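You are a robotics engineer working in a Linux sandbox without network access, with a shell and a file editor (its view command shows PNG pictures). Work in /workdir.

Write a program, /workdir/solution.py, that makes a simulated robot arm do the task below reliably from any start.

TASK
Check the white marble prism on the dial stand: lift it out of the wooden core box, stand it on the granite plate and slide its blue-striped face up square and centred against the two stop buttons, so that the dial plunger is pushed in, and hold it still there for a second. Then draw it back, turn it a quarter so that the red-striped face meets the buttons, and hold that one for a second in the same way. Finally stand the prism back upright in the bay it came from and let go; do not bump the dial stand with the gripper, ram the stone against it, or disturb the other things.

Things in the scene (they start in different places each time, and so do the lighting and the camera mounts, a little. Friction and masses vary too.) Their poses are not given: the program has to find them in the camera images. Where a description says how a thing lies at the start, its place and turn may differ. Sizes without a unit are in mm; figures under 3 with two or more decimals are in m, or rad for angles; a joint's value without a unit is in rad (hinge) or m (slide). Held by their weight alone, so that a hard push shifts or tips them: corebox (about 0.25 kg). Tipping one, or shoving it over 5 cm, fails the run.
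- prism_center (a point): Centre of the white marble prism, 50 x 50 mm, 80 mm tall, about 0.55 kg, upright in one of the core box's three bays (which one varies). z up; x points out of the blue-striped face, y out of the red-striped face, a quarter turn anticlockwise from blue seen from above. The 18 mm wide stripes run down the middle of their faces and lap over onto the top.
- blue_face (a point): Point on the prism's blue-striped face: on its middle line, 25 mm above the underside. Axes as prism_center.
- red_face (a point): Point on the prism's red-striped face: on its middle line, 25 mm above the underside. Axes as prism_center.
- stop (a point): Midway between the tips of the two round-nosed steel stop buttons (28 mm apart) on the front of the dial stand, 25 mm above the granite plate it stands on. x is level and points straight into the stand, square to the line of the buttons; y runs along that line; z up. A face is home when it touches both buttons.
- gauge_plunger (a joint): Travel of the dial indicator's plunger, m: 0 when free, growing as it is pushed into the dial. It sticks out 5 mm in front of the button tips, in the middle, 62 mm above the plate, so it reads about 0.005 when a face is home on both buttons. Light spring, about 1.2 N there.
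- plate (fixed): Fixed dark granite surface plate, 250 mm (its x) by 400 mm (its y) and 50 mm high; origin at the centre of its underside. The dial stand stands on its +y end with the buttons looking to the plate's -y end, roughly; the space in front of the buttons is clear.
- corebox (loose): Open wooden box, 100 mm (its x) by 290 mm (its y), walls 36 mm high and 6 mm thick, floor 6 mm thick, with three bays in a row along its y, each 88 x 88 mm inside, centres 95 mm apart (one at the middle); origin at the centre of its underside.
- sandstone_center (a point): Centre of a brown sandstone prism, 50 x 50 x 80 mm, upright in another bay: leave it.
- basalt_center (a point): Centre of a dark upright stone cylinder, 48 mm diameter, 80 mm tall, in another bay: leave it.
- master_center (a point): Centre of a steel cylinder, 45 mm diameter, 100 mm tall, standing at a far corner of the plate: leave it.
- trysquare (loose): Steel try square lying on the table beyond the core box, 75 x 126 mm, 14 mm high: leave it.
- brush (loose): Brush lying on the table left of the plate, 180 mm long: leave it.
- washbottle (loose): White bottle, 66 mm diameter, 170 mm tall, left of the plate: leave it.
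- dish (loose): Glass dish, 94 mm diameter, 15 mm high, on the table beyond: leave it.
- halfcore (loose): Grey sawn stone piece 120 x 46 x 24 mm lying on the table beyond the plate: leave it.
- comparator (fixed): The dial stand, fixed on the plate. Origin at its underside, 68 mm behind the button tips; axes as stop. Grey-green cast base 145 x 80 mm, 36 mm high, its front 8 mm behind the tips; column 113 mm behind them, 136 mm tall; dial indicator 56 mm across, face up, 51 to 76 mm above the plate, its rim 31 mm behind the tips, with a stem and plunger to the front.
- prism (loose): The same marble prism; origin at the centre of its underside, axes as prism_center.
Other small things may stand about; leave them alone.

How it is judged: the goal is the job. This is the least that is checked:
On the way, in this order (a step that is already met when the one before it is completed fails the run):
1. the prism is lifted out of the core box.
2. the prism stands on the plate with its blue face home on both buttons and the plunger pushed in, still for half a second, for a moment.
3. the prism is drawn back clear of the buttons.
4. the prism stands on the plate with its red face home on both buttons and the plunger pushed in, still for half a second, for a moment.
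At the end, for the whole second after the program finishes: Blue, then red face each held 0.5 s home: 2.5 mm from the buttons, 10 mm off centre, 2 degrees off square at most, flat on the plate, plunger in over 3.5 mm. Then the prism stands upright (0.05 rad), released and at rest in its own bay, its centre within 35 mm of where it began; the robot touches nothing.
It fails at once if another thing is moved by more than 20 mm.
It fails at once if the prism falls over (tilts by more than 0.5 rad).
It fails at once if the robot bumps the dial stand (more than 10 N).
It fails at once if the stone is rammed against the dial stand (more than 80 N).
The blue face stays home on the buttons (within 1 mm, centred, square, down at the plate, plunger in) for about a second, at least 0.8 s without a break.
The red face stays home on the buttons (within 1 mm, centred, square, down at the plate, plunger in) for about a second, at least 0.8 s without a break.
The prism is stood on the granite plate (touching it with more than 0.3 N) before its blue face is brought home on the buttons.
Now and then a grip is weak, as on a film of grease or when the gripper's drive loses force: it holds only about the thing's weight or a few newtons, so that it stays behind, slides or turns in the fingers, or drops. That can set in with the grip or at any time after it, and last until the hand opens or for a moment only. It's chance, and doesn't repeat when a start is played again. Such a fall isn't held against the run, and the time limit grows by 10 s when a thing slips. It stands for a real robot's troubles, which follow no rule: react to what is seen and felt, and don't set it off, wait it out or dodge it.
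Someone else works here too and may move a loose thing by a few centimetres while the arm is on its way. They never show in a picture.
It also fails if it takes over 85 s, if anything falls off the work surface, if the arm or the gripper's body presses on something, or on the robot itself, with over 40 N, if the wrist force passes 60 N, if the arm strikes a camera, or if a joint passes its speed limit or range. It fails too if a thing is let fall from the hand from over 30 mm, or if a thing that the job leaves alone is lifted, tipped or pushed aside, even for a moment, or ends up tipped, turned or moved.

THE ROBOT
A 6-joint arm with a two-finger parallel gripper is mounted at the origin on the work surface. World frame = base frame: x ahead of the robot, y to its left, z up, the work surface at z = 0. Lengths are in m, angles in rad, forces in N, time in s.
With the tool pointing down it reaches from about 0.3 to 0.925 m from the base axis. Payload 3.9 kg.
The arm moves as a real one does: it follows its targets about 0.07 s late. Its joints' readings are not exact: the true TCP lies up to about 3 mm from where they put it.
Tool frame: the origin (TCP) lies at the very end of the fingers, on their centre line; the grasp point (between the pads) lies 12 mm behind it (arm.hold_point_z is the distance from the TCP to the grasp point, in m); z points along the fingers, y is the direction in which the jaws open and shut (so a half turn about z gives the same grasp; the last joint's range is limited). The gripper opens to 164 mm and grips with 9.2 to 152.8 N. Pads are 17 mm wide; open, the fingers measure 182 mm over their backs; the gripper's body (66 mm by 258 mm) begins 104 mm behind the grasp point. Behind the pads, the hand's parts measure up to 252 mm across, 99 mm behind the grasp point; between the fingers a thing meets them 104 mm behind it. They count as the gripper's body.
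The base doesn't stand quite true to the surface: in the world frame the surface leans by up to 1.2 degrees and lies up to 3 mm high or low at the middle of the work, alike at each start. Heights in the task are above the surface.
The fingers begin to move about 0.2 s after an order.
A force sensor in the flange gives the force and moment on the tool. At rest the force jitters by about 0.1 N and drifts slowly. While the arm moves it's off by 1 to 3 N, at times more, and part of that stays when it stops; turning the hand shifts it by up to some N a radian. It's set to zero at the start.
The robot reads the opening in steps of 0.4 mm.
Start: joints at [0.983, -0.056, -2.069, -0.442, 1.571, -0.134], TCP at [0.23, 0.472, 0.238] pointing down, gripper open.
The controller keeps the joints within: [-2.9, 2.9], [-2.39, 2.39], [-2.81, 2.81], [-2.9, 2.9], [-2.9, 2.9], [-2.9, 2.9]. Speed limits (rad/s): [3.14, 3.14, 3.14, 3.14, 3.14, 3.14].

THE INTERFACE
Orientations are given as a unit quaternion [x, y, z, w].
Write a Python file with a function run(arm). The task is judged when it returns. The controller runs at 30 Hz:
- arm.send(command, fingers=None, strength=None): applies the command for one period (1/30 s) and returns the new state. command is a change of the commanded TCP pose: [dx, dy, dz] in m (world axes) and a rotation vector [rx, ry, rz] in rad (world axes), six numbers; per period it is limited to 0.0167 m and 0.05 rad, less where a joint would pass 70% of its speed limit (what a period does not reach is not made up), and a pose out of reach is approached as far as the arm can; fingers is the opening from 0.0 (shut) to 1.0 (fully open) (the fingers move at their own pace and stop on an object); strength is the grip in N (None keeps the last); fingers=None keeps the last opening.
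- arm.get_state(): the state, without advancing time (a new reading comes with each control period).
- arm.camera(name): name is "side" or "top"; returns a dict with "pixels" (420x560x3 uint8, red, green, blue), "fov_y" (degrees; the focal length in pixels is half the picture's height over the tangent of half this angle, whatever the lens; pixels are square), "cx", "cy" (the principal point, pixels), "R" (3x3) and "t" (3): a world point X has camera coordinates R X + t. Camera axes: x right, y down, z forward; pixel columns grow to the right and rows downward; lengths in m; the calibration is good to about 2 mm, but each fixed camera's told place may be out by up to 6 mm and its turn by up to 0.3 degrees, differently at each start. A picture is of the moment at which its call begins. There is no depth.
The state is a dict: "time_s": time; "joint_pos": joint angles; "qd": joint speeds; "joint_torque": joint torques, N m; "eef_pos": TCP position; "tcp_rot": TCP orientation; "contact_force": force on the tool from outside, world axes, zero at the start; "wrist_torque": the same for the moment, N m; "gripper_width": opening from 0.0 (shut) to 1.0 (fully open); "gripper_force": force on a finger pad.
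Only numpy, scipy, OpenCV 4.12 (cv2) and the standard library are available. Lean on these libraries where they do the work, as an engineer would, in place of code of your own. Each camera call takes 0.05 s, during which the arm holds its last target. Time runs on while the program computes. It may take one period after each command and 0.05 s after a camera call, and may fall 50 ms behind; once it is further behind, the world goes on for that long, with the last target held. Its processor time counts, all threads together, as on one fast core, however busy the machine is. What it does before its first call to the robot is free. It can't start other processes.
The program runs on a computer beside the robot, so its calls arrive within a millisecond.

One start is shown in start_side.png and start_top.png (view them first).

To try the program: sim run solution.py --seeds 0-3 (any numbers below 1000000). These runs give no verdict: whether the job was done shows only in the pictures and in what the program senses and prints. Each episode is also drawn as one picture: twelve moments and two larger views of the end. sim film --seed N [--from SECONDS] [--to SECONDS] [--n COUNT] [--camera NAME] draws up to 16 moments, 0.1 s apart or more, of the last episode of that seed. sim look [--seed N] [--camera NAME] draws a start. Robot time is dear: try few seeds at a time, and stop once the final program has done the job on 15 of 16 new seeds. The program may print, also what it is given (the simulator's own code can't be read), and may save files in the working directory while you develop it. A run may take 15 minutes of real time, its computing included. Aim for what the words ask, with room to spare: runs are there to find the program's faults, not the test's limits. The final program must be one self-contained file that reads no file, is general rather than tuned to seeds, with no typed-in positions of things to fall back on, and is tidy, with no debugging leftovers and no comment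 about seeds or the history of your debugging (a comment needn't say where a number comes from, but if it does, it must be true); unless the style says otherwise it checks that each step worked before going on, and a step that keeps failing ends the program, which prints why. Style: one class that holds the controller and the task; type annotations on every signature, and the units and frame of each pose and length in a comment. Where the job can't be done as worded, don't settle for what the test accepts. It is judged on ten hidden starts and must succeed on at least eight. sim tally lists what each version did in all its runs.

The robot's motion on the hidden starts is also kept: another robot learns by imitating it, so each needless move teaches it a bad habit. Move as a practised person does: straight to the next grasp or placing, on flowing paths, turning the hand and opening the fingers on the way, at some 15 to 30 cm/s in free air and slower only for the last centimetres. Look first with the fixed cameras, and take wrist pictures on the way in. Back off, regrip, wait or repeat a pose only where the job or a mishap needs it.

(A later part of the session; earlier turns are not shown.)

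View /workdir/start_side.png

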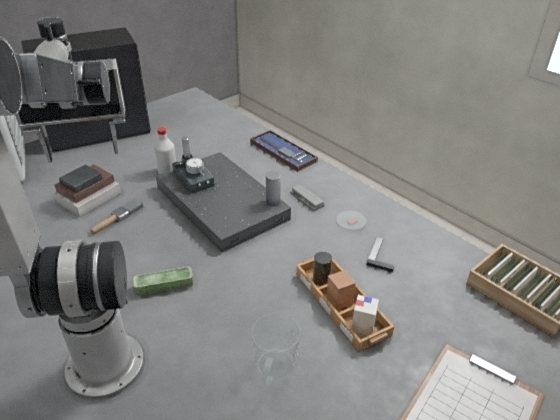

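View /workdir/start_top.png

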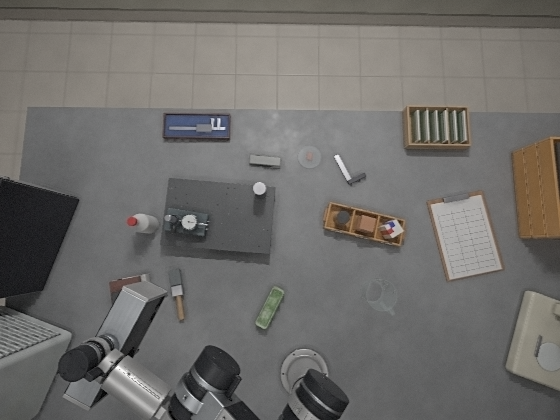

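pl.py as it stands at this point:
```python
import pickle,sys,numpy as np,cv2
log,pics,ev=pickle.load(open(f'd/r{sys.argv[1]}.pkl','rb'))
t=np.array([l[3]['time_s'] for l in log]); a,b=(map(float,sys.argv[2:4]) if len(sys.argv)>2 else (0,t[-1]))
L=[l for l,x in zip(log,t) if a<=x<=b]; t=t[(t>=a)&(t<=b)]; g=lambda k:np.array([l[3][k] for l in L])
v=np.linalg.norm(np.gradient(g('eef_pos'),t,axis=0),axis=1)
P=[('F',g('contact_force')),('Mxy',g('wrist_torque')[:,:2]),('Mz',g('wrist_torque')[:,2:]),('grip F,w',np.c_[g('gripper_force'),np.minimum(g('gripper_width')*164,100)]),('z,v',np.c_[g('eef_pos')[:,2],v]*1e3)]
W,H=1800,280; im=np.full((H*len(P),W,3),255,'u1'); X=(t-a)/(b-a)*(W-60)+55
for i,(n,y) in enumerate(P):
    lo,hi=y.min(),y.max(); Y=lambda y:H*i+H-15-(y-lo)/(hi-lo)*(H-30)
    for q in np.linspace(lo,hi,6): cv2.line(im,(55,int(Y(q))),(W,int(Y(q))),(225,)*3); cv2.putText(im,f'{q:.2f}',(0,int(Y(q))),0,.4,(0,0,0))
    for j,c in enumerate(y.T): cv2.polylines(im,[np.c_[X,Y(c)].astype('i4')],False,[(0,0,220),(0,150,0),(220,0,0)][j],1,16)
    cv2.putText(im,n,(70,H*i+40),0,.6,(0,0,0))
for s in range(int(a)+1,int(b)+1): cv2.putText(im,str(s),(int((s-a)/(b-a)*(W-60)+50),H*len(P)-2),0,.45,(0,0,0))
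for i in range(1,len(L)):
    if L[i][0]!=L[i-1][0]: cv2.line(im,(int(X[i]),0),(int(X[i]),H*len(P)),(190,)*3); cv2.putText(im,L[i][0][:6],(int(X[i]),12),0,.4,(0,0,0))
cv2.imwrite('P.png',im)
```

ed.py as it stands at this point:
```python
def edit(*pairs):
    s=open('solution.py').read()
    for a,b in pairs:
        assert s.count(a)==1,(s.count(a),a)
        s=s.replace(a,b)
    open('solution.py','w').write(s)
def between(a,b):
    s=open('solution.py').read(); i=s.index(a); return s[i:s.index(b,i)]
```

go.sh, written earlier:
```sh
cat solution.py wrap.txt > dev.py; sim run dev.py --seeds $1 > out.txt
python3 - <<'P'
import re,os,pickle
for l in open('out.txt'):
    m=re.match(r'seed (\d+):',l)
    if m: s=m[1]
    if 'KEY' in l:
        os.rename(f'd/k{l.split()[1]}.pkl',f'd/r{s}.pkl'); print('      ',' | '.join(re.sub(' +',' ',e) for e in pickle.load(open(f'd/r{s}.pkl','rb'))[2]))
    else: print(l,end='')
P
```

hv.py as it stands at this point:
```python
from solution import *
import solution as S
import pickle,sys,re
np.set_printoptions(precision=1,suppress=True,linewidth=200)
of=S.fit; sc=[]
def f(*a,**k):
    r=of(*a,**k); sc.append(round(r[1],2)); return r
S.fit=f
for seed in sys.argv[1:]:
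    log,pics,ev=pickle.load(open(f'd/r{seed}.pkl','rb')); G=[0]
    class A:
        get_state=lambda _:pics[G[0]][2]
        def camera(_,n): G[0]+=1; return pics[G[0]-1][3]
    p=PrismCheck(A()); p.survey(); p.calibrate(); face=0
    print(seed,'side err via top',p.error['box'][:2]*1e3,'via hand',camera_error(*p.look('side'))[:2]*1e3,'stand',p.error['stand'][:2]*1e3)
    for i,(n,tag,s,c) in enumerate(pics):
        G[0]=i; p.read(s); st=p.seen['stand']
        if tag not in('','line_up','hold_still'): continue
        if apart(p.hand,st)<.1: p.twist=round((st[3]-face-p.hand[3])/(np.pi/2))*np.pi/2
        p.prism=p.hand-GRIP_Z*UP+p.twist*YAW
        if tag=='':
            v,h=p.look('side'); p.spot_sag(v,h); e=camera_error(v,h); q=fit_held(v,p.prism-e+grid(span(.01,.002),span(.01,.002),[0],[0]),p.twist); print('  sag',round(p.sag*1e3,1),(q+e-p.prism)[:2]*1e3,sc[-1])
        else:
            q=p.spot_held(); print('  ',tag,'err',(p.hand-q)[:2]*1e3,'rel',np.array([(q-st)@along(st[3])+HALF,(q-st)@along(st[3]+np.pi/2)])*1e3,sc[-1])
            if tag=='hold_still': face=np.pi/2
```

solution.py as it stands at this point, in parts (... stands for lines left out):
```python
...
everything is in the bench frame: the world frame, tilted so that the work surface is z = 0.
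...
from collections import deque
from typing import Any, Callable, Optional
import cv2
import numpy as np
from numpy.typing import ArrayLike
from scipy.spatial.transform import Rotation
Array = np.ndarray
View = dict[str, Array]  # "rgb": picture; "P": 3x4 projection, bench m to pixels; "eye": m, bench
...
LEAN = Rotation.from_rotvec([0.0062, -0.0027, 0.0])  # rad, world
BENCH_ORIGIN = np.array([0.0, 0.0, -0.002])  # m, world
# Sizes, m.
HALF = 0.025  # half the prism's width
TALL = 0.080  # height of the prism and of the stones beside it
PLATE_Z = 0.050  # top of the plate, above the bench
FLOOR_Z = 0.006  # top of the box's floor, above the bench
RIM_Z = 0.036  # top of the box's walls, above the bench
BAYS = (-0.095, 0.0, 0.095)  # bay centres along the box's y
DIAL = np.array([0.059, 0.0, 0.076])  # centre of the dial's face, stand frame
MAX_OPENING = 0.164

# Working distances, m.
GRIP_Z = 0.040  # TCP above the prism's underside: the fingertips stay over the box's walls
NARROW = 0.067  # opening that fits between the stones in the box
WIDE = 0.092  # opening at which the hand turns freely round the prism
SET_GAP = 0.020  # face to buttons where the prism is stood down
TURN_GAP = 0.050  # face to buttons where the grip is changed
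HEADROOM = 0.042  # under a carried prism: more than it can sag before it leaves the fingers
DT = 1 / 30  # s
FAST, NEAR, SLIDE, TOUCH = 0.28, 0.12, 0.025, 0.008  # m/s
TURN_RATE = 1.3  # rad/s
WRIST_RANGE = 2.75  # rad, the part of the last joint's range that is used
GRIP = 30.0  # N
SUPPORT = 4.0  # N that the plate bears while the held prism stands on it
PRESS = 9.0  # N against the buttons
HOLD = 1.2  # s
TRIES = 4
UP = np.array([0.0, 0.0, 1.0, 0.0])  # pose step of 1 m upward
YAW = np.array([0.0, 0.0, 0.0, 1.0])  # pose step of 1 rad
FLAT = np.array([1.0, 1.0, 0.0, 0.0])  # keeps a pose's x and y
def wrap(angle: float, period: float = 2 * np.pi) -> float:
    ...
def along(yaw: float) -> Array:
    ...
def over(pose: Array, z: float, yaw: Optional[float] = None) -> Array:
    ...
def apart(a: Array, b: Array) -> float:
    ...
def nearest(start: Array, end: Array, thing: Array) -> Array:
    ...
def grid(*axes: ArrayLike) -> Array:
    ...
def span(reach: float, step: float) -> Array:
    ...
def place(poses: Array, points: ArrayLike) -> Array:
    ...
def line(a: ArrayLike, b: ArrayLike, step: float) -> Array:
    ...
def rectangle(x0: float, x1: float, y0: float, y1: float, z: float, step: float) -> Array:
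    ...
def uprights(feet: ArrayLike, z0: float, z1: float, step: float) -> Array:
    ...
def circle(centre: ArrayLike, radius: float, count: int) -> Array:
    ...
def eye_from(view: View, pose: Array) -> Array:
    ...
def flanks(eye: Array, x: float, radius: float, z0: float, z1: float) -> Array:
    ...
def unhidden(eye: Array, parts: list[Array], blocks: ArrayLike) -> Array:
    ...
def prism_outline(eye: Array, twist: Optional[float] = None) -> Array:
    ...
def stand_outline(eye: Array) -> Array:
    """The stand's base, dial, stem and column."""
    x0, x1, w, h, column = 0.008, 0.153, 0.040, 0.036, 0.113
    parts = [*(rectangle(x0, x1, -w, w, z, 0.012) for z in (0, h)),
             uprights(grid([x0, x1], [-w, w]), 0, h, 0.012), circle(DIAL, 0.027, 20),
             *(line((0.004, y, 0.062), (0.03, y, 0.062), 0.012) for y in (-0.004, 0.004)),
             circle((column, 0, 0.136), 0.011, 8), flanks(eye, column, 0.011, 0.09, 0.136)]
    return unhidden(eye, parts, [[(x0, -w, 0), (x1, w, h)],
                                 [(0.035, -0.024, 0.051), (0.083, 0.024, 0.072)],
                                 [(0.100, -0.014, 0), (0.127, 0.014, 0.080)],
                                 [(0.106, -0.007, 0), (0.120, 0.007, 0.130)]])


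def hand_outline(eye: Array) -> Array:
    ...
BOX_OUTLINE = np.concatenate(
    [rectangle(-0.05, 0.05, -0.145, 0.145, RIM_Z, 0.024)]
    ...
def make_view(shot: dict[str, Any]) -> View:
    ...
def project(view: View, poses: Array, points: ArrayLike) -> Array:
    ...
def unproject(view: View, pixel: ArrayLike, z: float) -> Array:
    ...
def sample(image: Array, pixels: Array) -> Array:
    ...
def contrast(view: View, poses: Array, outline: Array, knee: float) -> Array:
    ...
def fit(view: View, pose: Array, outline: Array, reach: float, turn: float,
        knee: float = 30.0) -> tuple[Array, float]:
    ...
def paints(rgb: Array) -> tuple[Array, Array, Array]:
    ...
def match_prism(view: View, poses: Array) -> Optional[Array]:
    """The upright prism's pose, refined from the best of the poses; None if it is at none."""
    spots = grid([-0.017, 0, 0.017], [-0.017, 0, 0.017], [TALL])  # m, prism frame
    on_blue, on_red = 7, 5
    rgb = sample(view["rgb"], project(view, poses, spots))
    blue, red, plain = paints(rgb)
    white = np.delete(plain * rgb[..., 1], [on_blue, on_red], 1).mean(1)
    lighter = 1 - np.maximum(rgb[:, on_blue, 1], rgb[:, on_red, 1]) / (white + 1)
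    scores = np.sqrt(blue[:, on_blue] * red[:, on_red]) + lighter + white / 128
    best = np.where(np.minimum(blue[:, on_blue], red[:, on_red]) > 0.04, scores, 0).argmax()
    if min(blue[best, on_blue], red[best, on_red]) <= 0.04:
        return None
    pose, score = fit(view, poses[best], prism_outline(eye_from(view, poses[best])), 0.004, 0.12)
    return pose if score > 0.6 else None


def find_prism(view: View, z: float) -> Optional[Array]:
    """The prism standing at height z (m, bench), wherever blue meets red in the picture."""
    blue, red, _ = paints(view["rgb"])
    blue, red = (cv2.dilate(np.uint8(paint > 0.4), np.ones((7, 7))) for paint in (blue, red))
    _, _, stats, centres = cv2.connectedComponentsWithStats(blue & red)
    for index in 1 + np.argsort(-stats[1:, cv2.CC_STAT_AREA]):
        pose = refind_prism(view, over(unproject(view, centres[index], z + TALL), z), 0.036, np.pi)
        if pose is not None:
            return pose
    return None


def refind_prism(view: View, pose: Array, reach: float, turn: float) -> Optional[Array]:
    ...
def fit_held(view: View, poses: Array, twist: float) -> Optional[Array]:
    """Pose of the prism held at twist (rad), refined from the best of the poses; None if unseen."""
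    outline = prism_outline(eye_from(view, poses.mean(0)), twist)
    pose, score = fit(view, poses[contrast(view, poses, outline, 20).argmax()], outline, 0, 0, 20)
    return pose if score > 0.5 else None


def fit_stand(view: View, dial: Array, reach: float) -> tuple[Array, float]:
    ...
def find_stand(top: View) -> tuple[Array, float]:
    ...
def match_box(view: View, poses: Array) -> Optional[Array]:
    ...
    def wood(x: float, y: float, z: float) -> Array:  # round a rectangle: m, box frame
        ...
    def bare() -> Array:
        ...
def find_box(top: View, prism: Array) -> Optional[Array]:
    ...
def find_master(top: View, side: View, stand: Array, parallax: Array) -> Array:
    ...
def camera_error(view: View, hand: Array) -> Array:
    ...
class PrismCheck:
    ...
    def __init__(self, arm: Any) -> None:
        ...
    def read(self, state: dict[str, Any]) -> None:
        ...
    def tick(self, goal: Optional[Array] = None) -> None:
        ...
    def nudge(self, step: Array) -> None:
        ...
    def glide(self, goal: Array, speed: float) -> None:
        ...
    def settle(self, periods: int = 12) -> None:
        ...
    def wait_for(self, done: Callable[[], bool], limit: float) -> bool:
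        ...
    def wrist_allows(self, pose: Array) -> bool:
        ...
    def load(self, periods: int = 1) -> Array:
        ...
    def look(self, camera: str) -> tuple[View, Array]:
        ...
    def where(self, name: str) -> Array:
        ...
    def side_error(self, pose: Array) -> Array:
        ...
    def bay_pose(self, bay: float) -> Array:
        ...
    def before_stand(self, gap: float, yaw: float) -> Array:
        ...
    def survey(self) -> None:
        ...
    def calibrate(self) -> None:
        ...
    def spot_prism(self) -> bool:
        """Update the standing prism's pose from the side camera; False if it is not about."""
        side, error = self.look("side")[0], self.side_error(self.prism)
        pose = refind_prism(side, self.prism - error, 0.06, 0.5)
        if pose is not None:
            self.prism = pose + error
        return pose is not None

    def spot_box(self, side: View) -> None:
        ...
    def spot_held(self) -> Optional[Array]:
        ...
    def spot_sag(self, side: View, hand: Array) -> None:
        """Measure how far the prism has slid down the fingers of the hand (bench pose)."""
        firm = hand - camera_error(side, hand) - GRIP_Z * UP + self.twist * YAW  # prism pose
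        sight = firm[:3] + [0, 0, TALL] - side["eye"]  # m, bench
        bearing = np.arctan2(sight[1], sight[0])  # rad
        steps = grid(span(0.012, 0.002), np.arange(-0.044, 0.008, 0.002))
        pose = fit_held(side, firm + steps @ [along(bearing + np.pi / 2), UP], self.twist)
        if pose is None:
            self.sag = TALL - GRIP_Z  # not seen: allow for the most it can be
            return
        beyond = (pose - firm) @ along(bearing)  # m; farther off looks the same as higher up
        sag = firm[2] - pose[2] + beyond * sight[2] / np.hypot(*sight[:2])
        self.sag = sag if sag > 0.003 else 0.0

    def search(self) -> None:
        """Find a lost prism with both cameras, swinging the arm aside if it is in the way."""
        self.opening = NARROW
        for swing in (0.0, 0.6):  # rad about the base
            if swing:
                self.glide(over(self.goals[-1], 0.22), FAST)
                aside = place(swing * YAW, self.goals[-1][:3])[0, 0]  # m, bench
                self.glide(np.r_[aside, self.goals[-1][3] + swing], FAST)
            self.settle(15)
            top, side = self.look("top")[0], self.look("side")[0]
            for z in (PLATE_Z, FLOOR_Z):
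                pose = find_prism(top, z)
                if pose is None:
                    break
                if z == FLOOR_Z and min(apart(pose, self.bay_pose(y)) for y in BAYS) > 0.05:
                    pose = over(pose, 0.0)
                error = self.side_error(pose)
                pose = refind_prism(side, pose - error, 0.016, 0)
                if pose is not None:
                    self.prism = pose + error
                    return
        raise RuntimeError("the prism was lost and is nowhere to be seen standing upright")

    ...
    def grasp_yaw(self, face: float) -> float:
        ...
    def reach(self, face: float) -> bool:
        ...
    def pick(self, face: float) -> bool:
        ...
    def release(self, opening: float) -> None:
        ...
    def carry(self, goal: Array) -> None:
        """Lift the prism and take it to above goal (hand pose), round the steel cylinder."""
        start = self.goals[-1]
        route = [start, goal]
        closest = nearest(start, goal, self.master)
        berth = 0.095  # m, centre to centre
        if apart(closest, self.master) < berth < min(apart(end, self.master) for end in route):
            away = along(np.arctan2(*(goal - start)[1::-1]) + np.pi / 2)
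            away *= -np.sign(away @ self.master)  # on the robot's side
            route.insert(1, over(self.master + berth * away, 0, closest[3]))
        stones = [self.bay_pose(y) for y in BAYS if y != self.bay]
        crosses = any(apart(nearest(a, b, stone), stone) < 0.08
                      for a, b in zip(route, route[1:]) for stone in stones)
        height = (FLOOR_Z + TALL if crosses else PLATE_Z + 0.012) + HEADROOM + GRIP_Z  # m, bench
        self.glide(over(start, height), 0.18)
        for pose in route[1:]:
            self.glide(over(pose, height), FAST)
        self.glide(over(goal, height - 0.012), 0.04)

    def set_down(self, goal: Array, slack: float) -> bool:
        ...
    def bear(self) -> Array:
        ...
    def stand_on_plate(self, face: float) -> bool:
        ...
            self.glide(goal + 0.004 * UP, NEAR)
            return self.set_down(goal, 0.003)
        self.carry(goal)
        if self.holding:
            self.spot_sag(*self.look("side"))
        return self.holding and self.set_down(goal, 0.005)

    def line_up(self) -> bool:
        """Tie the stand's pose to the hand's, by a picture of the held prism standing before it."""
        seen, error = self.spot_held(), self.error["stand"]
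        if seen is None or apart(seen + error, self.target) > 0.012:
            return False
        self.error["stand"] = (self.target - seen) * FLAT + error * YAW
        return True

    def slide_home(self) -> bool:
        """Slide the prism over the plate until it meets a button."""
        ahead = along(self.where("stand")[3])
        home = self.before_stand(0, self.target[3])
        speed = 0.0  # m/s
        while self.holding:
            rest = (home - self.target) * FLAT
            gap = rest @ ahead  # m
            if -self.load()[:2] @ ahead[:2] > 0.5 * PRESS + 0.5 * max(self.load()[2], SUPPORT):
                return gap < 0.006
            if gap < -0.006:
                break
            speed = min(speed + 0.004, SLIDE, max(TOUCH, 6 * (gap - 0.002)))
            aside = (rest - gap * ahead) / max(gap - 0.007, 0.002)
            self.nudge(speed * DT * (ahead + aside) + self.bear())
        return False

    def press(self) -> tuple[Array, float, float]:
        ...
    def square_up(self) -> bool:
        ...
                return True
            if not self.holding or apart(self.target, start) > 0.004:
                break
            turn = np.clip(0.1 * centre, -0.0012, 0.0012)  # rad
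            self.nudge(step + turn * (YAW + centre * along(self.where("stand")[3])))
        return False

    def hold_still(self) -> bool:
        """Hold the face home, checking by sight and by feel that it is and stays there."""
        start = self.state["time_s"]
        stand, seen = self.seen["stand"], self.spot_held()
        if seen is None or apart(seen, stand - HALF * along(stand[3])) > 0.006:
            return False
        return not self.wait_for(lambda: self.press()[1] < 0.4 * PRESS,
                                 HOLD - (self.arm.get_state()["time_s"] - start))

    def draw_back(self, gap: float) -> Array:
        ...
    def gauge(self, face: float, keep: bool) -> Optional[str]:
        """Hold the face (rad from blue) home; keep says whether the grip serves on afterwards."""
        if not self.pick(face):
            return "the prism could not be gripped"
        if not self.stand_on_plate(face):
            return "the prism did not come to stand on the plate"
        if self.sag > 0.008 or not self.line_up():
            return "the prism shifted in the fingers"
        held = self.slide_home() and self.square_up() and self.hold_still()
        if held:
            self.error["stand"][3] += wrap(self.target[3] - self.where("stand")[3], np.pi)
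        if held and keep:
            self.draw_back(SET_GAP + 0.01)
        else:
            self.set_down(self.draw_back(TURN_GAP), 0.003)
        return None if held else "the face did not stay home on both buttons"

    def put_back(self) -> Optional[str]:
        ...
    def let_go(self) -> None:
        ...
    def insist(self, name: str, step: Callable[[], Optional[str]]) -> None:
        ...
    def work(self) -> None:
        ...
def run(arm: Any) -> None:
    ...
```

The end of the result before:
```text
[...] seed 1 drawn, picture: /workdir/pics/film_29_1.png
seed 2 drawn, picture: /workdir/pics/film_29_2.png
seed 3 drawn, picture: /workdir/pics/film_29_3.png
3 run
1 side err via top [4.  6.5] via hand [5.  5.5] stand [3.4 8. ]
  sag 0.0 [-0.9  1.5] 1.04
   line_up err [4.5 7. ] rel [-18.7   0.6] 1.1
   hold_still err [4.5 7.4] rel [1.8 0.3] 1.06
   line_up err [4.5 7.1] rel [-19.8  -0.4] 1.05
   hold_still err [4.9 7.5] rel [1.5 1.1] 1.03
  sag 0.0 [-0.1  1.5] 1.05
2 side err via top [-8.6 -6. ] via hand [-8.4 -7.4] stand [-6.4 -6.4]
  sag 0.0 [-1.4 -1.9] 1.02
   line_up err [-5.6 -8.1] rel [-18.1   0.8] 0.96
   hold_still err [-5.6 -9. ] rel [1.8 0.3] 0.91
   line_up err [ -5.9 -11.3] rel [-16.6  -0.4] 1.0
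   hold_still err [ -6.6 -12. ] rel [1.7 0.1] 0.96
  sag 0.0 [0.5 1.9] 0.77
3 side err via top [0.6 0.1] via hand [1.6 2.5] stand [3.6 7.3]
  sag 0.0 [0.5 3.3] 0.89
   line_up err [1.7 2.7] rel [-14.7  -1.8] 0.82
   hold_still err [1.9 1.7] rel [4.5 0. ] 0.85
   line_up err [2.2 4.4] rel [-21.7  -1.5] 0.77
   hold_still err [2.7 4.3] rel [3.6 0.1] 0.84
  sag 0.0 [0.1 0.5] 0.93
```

```bash
cd /workdir; cat > sf.py <<'E'
from solution import *
import pickle
np.set_printoptions(precision=1,suppress=True,linewidth=200)
D=[]
for i in range(24):
    s,c=pickle.load(open(f'd/s{i}.pkl','rb'))
    class A:
        get_state=lambda _:s
        camera=lambda _,n:c[n][0]
    p=PrismCheck(A());p.survey(); D.append([(p.look('top')[0],p.where('stand')),(p.look('side')[0],p.seen['stand']),p.error['box']])
def ol(g,eye):
    x0,x1,w,h,column,cr,cz,dx,dz,dr,z0=g
    parts = [*(rectangle(x0, x1, -w, w, z, 0.012) for z in (z0, h)),
             uprights(grid([x0, x1], [-w, w]), z0, h, 0.012), circle((dx,0,dz), dr, 20),
             *(line((0.004, y, 0.062), (0.03, y, 0.062), 0.012) for y in (-0.004, 0.004)),
             circle((column, 0, cz), cr, 8), flanks(eye, column, cr, 0.09, 0.136)]
    return unhidden(eye, parts, [[(x0, -w, z0), (x1, w, h)],[(0.035, -0.024, 0.051), (0.083, 0.024, 0.068)],[(0.100, -0.014, 0), (0.127, 0.014, 0.080)],[(0.106, -0.007, 0), (0.120, 0.007, 0.128)]])
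def ev(g,pr=False):
    r=[[fit(v,p,ol(g,eye_from(v,p)),.002,.02,10) for v,p in d[:2]] for d in D]
    if pr:
        e=np.array([a[0]-b[0]-d[2] for (a,b),d in zip(r,D)])*[1e3,1e3,1,57.3]; print(e.mean(0),e.std(0),[(r[i][1][0]-D[i][1][1])*[1e3,1e3,1,57.3] for i in range(4)],np.degrees([[a[0][3],b[0][3]] for a,b in r[:4]]).ravel())
    return np.mean([a[1]+b[1] for a,b in r])
g=np.array([8,153,40,36,113,11,136,59,76,27,0])*1e-3; print(ev(g,True))
for it in range(2):
    for i in (8,9,7,0,1,2,3,4,5,6,10):
        c=[g+np.eye(11)[i]*d for d in np.arange(-3,3.1)*(.001 if it==0 else .0005)]; g=c[np.argmax([ev(x) for x in c])]
    print(g*1e3,ev(g,True))
E
python3 sf.py; python3 pl.py 3
```

View /workdir/P.png

View /workdir/pics/film_29_3.png

```text
[1.8 1.4 0.  0.3] [2.3 3.3 0.  0.9] [array([0., 0., 0., 0.]), array([0.2, 0. , 0. , 0.1]), array([0., 0., 0., 0.]), array([0., 0., 0., 0.])] [86.6 86.2 95.5 95.2 73.3 72.4 82.8 82. ]
2.3510011856754622
[ 0.7  0.8  0.  -0.3] [2.  3.2 0.  0.8] [array([1.2, 0.4, 0. , 0.6]), array([ 0.8, -1.4,  0. ,  0.8]), array([0.9, 0.1, 0. , 0.4]), array([4.4, 0.2, 0. , 2.2])] [86.7 86.8 95.6 95.8 73.5 72.7 83.3 84.2]
[ 10. 152.  39.  34. 113.  11. 135.  60.  74.  25.   0.] 2.479509805639585
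[ 0.7  0.6  0.  -0.1] [2.  3.3 0.  1. ] [array([1.4, 0.8, 0. , 0.4]), array([ 0. , -0.6,  0. , -0.6]), array([1. , 0.4, 0. , 0.4]), array([4.2, 1.1, 0. , 1.5])] [87.1 86.6 95.8 94.4 73.5 72.7 83.2 83.5]
[ 10.  152.   39.   33.5 113.   10.5 134.5  59.5  74.5  25.   -0.5] 2.4840801979104676
```

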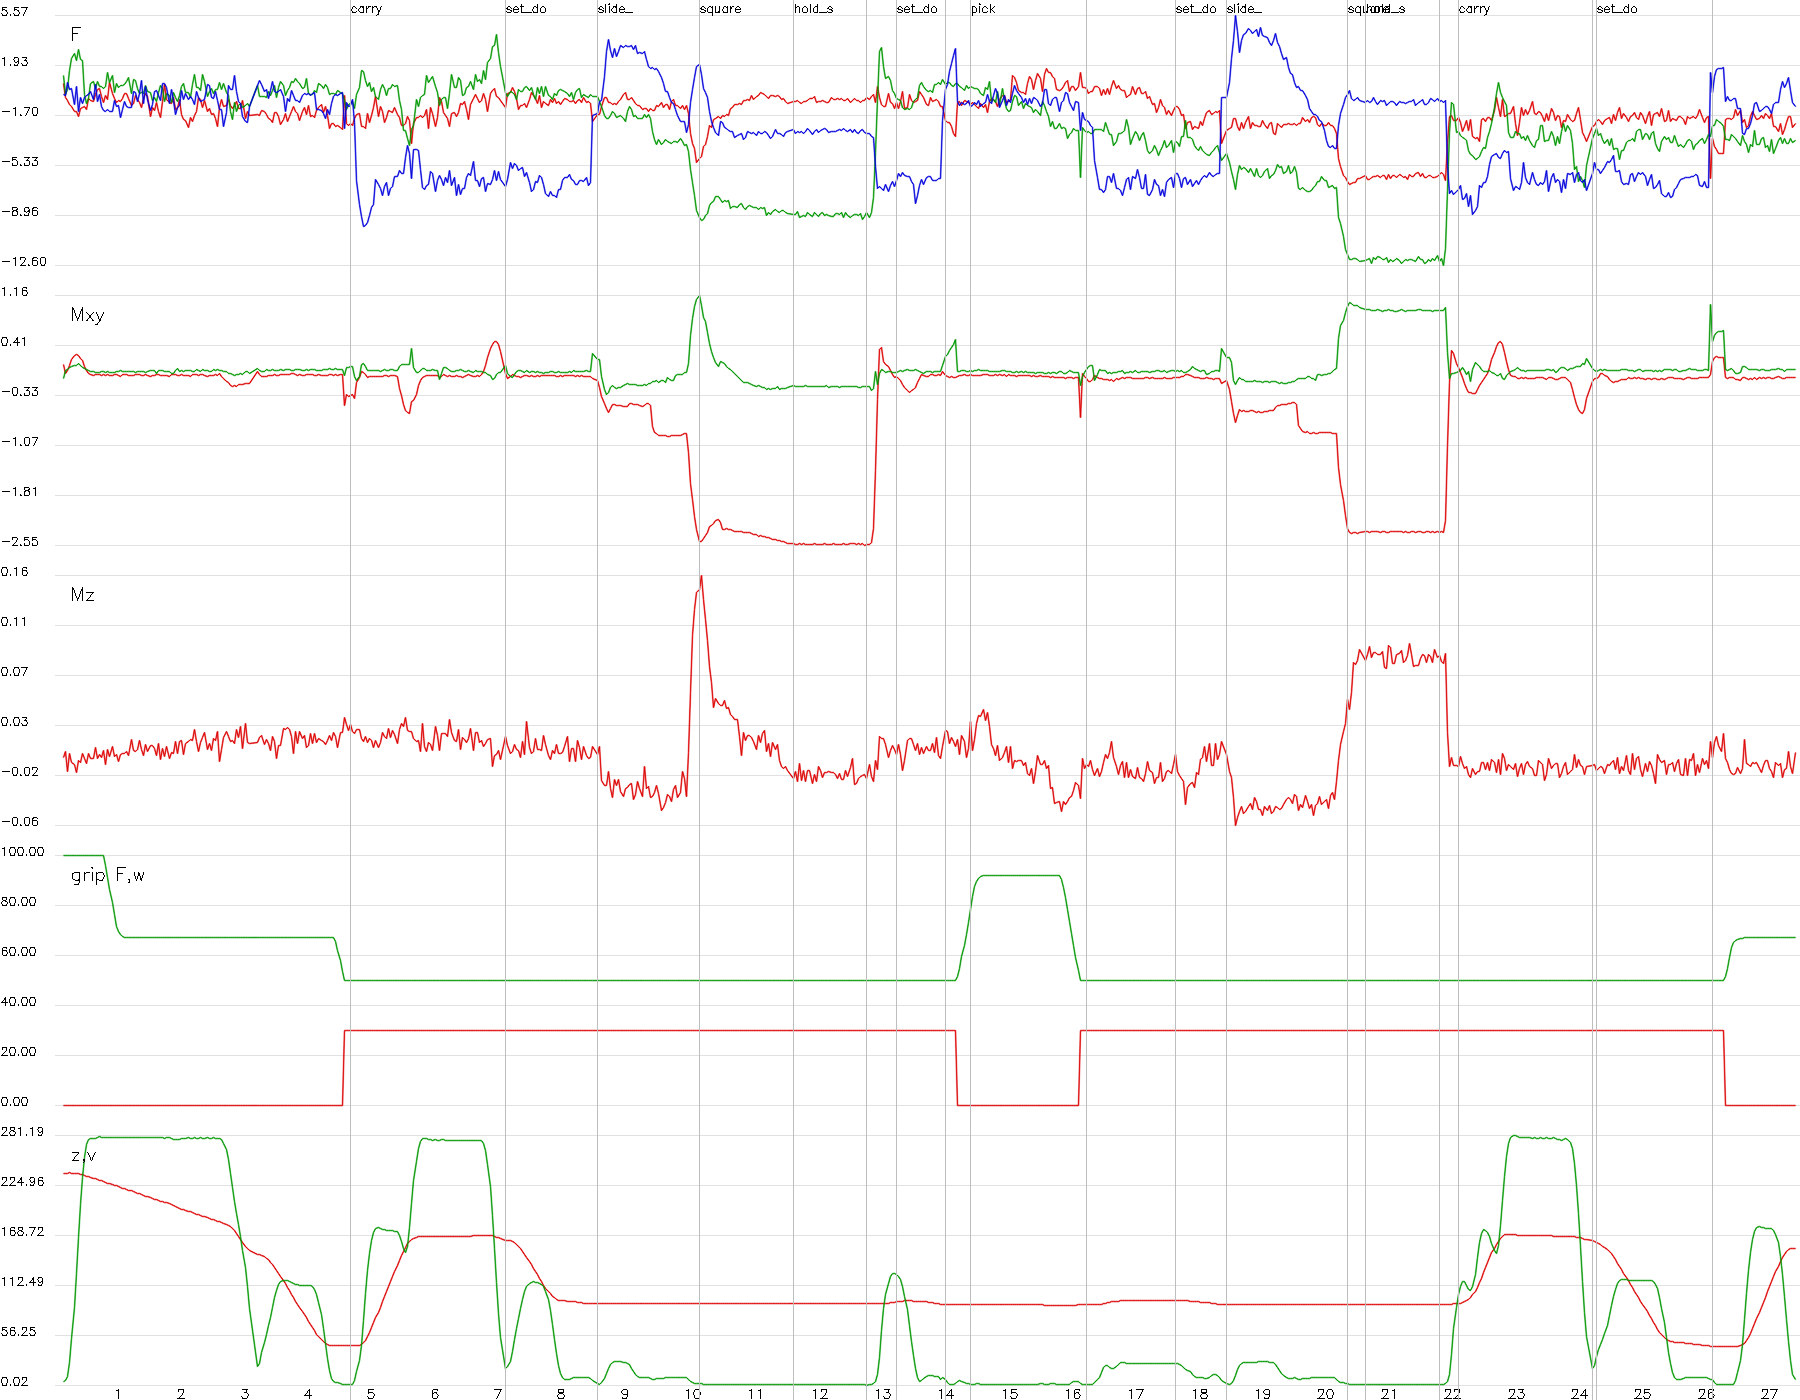

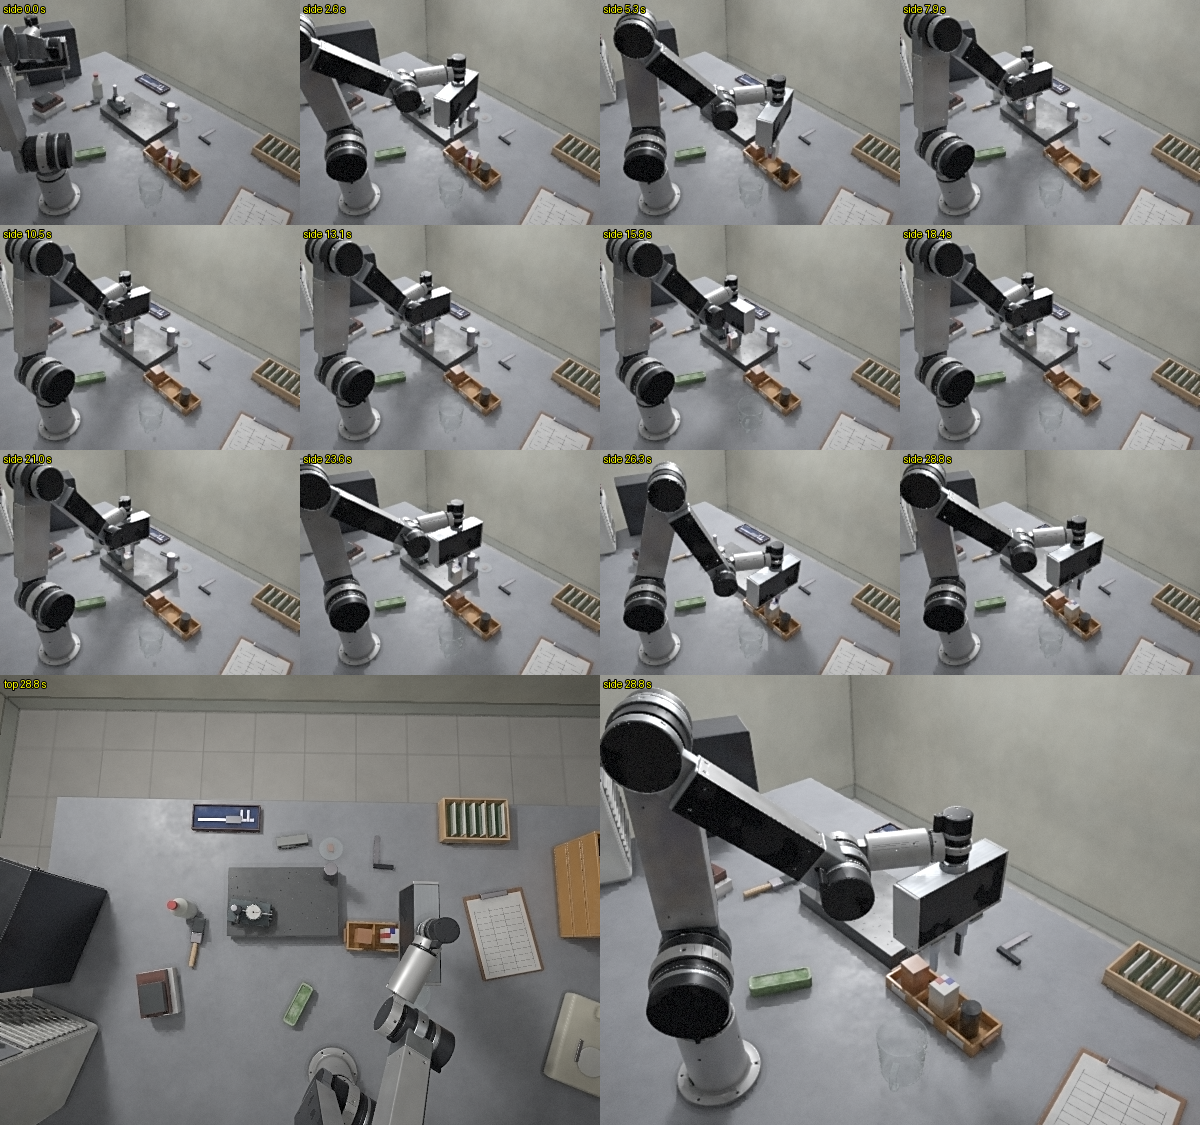

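```bash
cd /workdir; python3 - <<'E'
from ed import *
edit(("0.008, 0.153, 0.040, 0.036, 0.113","0.009, 0.151, 0.039, 0.034, 0.112"),("[0.059, 0.0, 0.076]","[0.059, 0.0, 0.074]"),("circle(DIAL, 0.027, 20)","circle(DIAL, 0.025, 20)"),("circle((column, 0, 0.136)","circle((column, 0, 0.135)"),
("The stand's base, dial, stem and column.","The stand's base, dial face, stem and column, as their edges show in pictures."),
(between("    def line_up","    def slide_home"),'''    def line_up(self) -> Optional[Array]:
        """Refine the stand's pose by a picture of the held prism standing before it.

        Gives the level pose step from the prism as pictured to the hand, or None if it is hidden.
        """
        seen = self.spot_held()
        if seen is None:
            return None
        offset = (self.hand - seen) * FLAT
        if apart(offset, self.error["stand"]) < 0.009:
            self.error["stand"] += (offset - self.error["stand"]) * FLAT / 2
        return offset

'''),
(between("    def hold_still","        return not self.wait"),'''    def hold_still(self, offset: Optional[Array]) -> bool:
        """Hold the face home. It must keep pressing, and keep the offset given by line_up."""
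        start = self.state["time_s"]
        seen = None if offset is None else self.spot_held()
        if seen is not None and apart(seen + offset, self.hand) > 0.005:
            return False
'''),
("self.sag > 0.008 or not self.line_up():","self.sag > 0.008:"),
("        held = self.slide_home() and self.square_up() and self.hold_still()","        offset = self.line_up()\n        held = self.slide_home() and self.square_up() and self.hold_still(offset)"),
("gap < -0.006","gap < -0.010"),("6 * (gap - 0.002)","6 * gap"),("berth = 0.095","berth = 0.11"),
("return pose if score > 0.5 else None","return pose if score > 0.6 else None"),
('''        if pose is not None:
            self.prism = pose + error
        return pose is not None
''','''        if pose is None:
            return False
        if apart(pose + error, self.prism) > 0.005 and self.prism[2] < RIM_Z:
            self.spot_box(side)
        self.prism = pose + error
        return True
'''))
E
sed -i "s/if tag not in('','line_up','hold_still')/if tag not in('','line_up','hold_still') or n=='top'/" hv.py
bash go.sh 4-9; python3 hv.py 4 5 6 7 8 9
```

```text
seed 4: ran (29.95 s)
  peaks (forces smoothed over 0.04 s; joint_speed as a share of its limit): {'wrist_N': 13.3, 'joint_speed': 0.42}
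  printed:
    14.0 s, blue face: done
    21.6 s, red face: done
    28.6 s, putting back: done
       0.1 survey  | 3.8 calibrate [ 528.9 -403.5 6. 77.9] d [ 5.1 -3. 0. 0. ] | 3.9 spot_prism True [ 528.9 -403.5 6. 77.9] d [0. 0. 0. 0.] | 5.4 pick True w 49.9 F 30.0 | 8.1 carry  | 8.1 spot_sag 0.0 | 9.6 set_down True [607.1 71.5 90.8 75.6] | 9.6 line_up [-0.7 0.6 0. 0. ] | 11.1 slide_home True gap -3.1 yaw 0.00 | 11.6 square_up True gap -3.2 yaw -0.64 | 12.8 hold_still True [ 8.9 -0.3] | 14.0 set_down True [598.1 43.3 90.8 75. ] | 16.2 pick True w 49.9 F 30.0 | 18.4 set_down True [ 606.2 72.5 89.8 -105. ] | 18.4 line_up [-0.1 0.3 0. 0. ] | 20.0 slide_home True gap -3.2 yaw 0.01 | 20.1 square_up True gap -3.1 yaw 0.01 | 21.2 hold_still True [10.7 3.1] | 24.0 carry  | 24.0 spot_sag 8.0 | 24.0 spot_box [-0.1 -0.1 0. -0.2] | 27.3 set_down True [ 533.1 -401.9 45.4 -64.7] | 28.6 spot_prism True [ 533.1 -402.1 6. 26.2] d [ 0. -0.3 0. 0.9]
seed 5: ran (28.27 s, 0.05 s of it while the program computed)
  peaks (forces smoothed over 0.04 s; joint_speed as a share of its limit): {'wrist_N': 16.2, 'joint_speed': 0.57}
  printed:
    13.6 s, blue face: done
    21.4 s, red face: done
    26.9 s, putting back: done
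       0.1 survey  | 3.0 calibrate [ 484.7 -167.1 6. -150.7] d [ 1.5 -3.5 0. 0. ] | 3.1 spot_prism True [ 484.8 -166.8 6. -146.7] d [0.1 0.3 0. 4. ] | 4.6 pick True w 49.9 F 29.8 | 7.5 carry  | 7.5 spot_sag 0.0 | 8.9 set_down True [ 451.2 260. 90.7 -104. ] | 8.9 line_up [-1.8 -1.2 0. 0. ] | 10.0 slide_home True gap -0.3 yaw 0.01 | 11.2 square_up True gap -0.7 yaw 1.34 | 12.4 hold_still True [8. 2.] | 13.6 set_down True [ 444.1 229.3 90.7 -102.6] | 15.8 pick True w 49.9 F 29.9 | 18.0 set_down True [ 450.7 258.7 90. -102.6] | 18.0 line_up [-0.4 0.9 0. 0. ] | 19.4 slide_home True gap -2.2 yaw -0.02 | 19.9 square_up True gap -2.0 yaw -0.63 | 21.1 hold_still True [ 7.6 -1.9] | 23.7 carry  | 23.7 spot_sag 0.0 | 23.7 spot_box [ 0.2 -0.3 0. 0. ] | 25.6 set_down True [ 483.7 -176. 45.8 -71.9] | 26.9 spot_prism True [ 485.6 -177.2 6. -341.9] d [ 1.9 -1.3 0. 0. ]
seed 6: ran (26.62 s)
  peaks (forces smoothed over 0.04 s; joint_speed as a share of its limit): {'wrist_N': 12.3, 'joint_speed': 0.42}
  printed:
    12.3 s, blue face: done
    20.4 s, red face: done
    25.3 s, putting back: done
       0.1 survey  | 3.0 calibrate [ 543. -142.1 6. -53.6] d [ 0.8 -1. 0. 0. ] | 3.0 spot_prism True [ 542.7 -141.9 6. -50.1] d [-0.2 0.3 0. 3.4] | 4.5 pick True w 49.9 F 29.9 | 7.3 carry  | 7.3 spot_sag 0.0 | 8.5 set_down True [526.8 187.1 90.7 83.6] | 8.5 line_up [ 1.6 -0.1 0. 0. ] | 9.7 slide_home True gap -0.3 yaw -0.00 | 10.0 square_up True gap -0.4 yaw 0.25 | 11.2 hold_still True [7.4 8. ] | 12.3 set_down True [525.5 157. 90.6 83.9] | 14.6 pick True w 49.9 F 29.9 | 16.8 set_down True [528.7 187. 89.9 -96.1] | 16.8 line_up [1.2 0.3 0. 0. ] | 18.0 slide_home True gap -1.0 yaw 0.01 | 18.9 square_up True gap -1.1 yaw 0.96 | 20.1 hold_still True [8.3 2.1] | 22.2 carry  | 22.2 spot_sag 0.0 | 22.2 spot_box [-0.2 -0.1 0. 0.3] | 23.9 set_down True [ 542.2 -152. 45.7 -55.3] | 25.3 spot_prism True [ 543.6 -152.9 6. 34.4] d [ 1.4 -0.9 0. -0.3]
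seed 7: ran (27.25 s)
  peaks (forces smoothed over 0.04 s; joint_speed as a share of its limit): {'wrist_N': 10.52, 'joint_speed': 0.55}
  printed:
    12.9 s, blue face: done
    20.4 s, red face: done
    25.9 s, putting back: done
       0.1 survey  | 3.4 calibrate [ 421.3 -296.3 6. -112.6] d [-0.4 1.4 0. 0. ] | 3.4 spot_prism True [ 421.2 -296.3 6. -112.3] d [-0.1 0. 0. 0.3] | 4.9 pick True w 49.9 F 29.9 | 8.0 carry  | 8.0 spot_sag 0.0 | 9.4 set_down True [569.9 115.4 90.9 -85.9] | 9.4 line_up [ 2.4 -2.6 0. 0. ] | 10.3 slide_home True gap 1.2 yaw 0.01 | 10.6 square_up True gap 1.2 yaw -0.28 | 11.8 hold_still True [8.6 0.4] | 12.9 set_down True [574. 82.6 90.9 -86.2] | 15.2 pick True w 49.9 F 30.0 | 17.3 set_down True [572.4 112.7 90.5 -86.2] | 17.3 line_up [1.1 0.3 0. 0. ] | 18.5 slide_home True gap -1.1 yaw -0.00 | 18.9 square_up True gap -1.1 yaw -0.52 | 20.1 hold_still True [ 9.3 -2.4] | 22.7 carry  | 22.7 spot_sag 0.0 | 22.7 spot_box [-0.1 -0.4 0. 0.1] | 24.6 set_down True [ 425.8 -302.6 46.3 -109. ] | 25.9 spot_prism True [ 427.1 -301.3 6. -379.1] d [1.3 1.2 0. 0. ]
seed 8: ran (26.95 s)
  peaks (forces smoothed over 0.04 s; joint_speed as a share of its limit): {'wrist_N': 10.34, 'joint_speed': 0.42}
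  printed:
    12.7 s, blue face: done
    20.0 s, red face: done
    25.6 s, putting back: done
       0.1 survey  | 3.4 calibrate [ 494.3 -291.1 6. 108. ] d [-1. 2.6 0. 0. ] | 3.5 spot_prism True [ 493.9 -291.1 6. 110. ] d [-0.4 0. 0. 2. ] | 5.0 pick True w 49.9 F 30.0 | 7.6 carry  | 7.6 spot_sag 0.0 | 9.0 set_down True [581.7 145.9 90.9 92. ] | 9.0 line_up [ 1.2 -1.9 0. 0. ] | 10.2 slide_home True gap -1.2 yaw 0.02 | 10.3 square_up True gap -1.2 yaw 0.05 | 11.5 hold_still True [9.5 2.5] | 12.7 set_down True [584.2 113.9 90.8 92. ] | 14.9 pick True w 49.9 F 30.0 | 17.1 set_down True [583.3 144.3 90. -88. ] | 17.1 line_up [ 0.9 -1.4 0. 0. ] | 18.4 slide_home True gap -2.1 yaw 0.01 | 18.5 square_up True gap -2.1 yaw 0.04 | 19.7 hold_still True [9.6 2.8] | 22.4 carry  | 22.4 spot_sag 0.0 | 22.4 spot_box [-0.2 0. 0. -0.1] | 24.3 set_down True [ 494.9 -289.3 45.8 -82.7] | 25.6 spot_prism True [ 495.6 -288.5 6. 7.9] d [0.6 0.7 0. 0.6]
seed 9: ran (27.75 s)
  peaks (forces smoothed over 0.04 s; joint_speed as a share of its limit): {'wrist_N': 9.21, 'joint_speed': 0.54}
  printed:
    13.2 s, blue face: done
    20.6 s, red face: done
    26.4 s, putting back: done
       0.1 survey  | 3.5 calibrate [ 444.5 -331.1 6. -98.6] d [-6.9 -2.6 0. 0. ] | 3.5 spot_prism True [ 444.2 -331.1 6. -98.8] d [-0.2 0. 0. -0.3] | 5.1 pick True w 49.9 F 30.0 | 8.2 carry  | 8.2 spot_sag 0.0 | 9.7 set_down True [655. 117.2 91. -75.4] | 9.7 line_up [ 0.6 -3.2 0. 0. ] | 10.5 slide_home True gap 0.7 yaw 0.01 | 10.9 square_up True gap 0.7 yaw 0.27 | 12.1 hold_still True [8.6 1.6] | 13.2 set_down True [663.8 84.7 90.9 -75.2] | 15.5 pick True w 49.9 F 30.0 | 17.6 set_down True [655.9 113.9 90.2 -75.2] | 17.6 line_up [-0.3 0.1 0. 0. ] | 18.9 slide_home True gap -1.6 yaw 0.01 | 19.2 square_up True gap -1.7 yaw -0.24 | 20.4 hold_still True [ 8.8 -1.1] | 23.1 carry  | 23.1 spot_sag 0.0 | 23.1 spot_box [-0.1 0.1 0. 0. ] | 25.1 set_down True [ 443.6 -325.5 45.9 -72.2] | 26.4 spot_prism True [ 444. -324.3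 6. -341.6] d [0.4 1.2 0. 0.6]
seed 4 drawn, picture: /workdir/pics/film_35_4.png
seed 5 drawn, picture: /workdir/pics/film_35_5.png
seed 6 drawn, picture: /workdir/pics/film_35_6.png
seed 7 drawn, picture: /workdir/pics/film_35_7.png
seed 8 drawn, picture: /workdir/pics/film_35_8.png
seed 9 drawn, picture: /workdir/pics/film_35_9.png
6 run
4 side err via top [ 4.2 -0.5] via hand [3.4 1.1] stand [ 6.6 -2.9]
  sag 0.0 [0.  2.4] 0.99
   line_up err [ 5.1 -1.7] rel [-20.5  -2.3] 0.9
   hold_still err [ 6.6 -0.2] rel [-0.   0.3] 0.92
   line_up err [ 5.7 -1.7] rel [-20.   -0.5] 0.9
   hold_still err [ 6.2 -0.5] rel [0.2 0.3] 0.93
  sag 8.0 [-6.9 -2.5] 0.91
5 side err via top [ 0.1 -5.1] via hand [-0.8 -3.9] stand [ 2.8 -8.8]
  sag 0.0 [-0.8  3.6] 1.08
   line_up err [ -0.8 -11.2] rel [-16.2  -3.7] 0.99
   hold_still err [ -0.9 -10.9] rel [ 0.6 -2.1] 1.07
   line_up err [ 0.3 -8.2] rel [-20.9  -3.2] 1.05
   hold_still err [ 0.1 -8.5] rel [ 0.8 -1.3] 1.12
  sag 0.0 [0.  0.8] 0.82
6 side err via top [-4.8 -6.8] via hand [-4.6 -5.5] stand [-8.7 -8. ]
  sag 0.0 [-1.8  0. ] 0.98
   line_up err [-5.5 -8.1] rel [-19.8   3. ] 0.94
   hold_still err [-5.  -7.7] rel [-0.9  2. ] 0.98
   line_up err [-4.7 -7.4] rel [-20.4   1.6] 0.95
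   hold_still err [-5.  -7.5] rel [-0.6  0.7] 1.0
  sag 0.0 [0.5 1.1] 0.68
7 side err via top [ 2.5 -4.4] via hand [ 1.4 -4.8] stand [-0.2 -4.8]
  sag 0.0 [-2.4  3.5] 0.62
   line_up err [  4.5 -10. ] rel [-14.    4.8] 0.65
   hold_still err [  4.8 -10.2] rel [0.1 2.7] 0.72
   line_up err [ 4.3 -6.8] rel [-20.1   2.6] 0.66
   hold_still err [ 4.4 -7.4] rel [0.3 1.9] 0.68
  sag 0.0 [-1.6  0.1] 0.84
8 side err via top [2.7 8.4] via hand [2.4 7.5] stand [ 2.3 13.2]
  sag 0.0 [-0.5  0.8] 1.12
   line_up err [4.7 9.4] rel [-15.8   2.5] 1.04
   hold_still err [3.7 9.6] rel [2.  0.3] 1.1
   line_up err [5.3 8.7] rel [-16.8   1.5] 1.06
   hold_still err [5.3 9.4] rel [1.5 1.1] 1.1
  sag 0.0 [0.  0.5] 1.09
9 side err via top [ 5.7 -4.4] via hand [ 5.1 -3.5] stand [ 8.2 -4.6]
  sag 0.0 [-0.2  5.7] 0.98
   line_up err [  9.5 -11.1] rel [-13.1  -1. ] 1.0
   hold_still err [  9.1 -10.9] rel [ 0.5 -1. ] 0.96
   line_up err [ 8.1 -7.9] rel [-19.9  -1.7] 0.99
   hold_still err [ 8.4 -7.9] rel [ 0.8 -0.4] 1.02
  sag 0.0 [-2.3  1. ] 0.75
```

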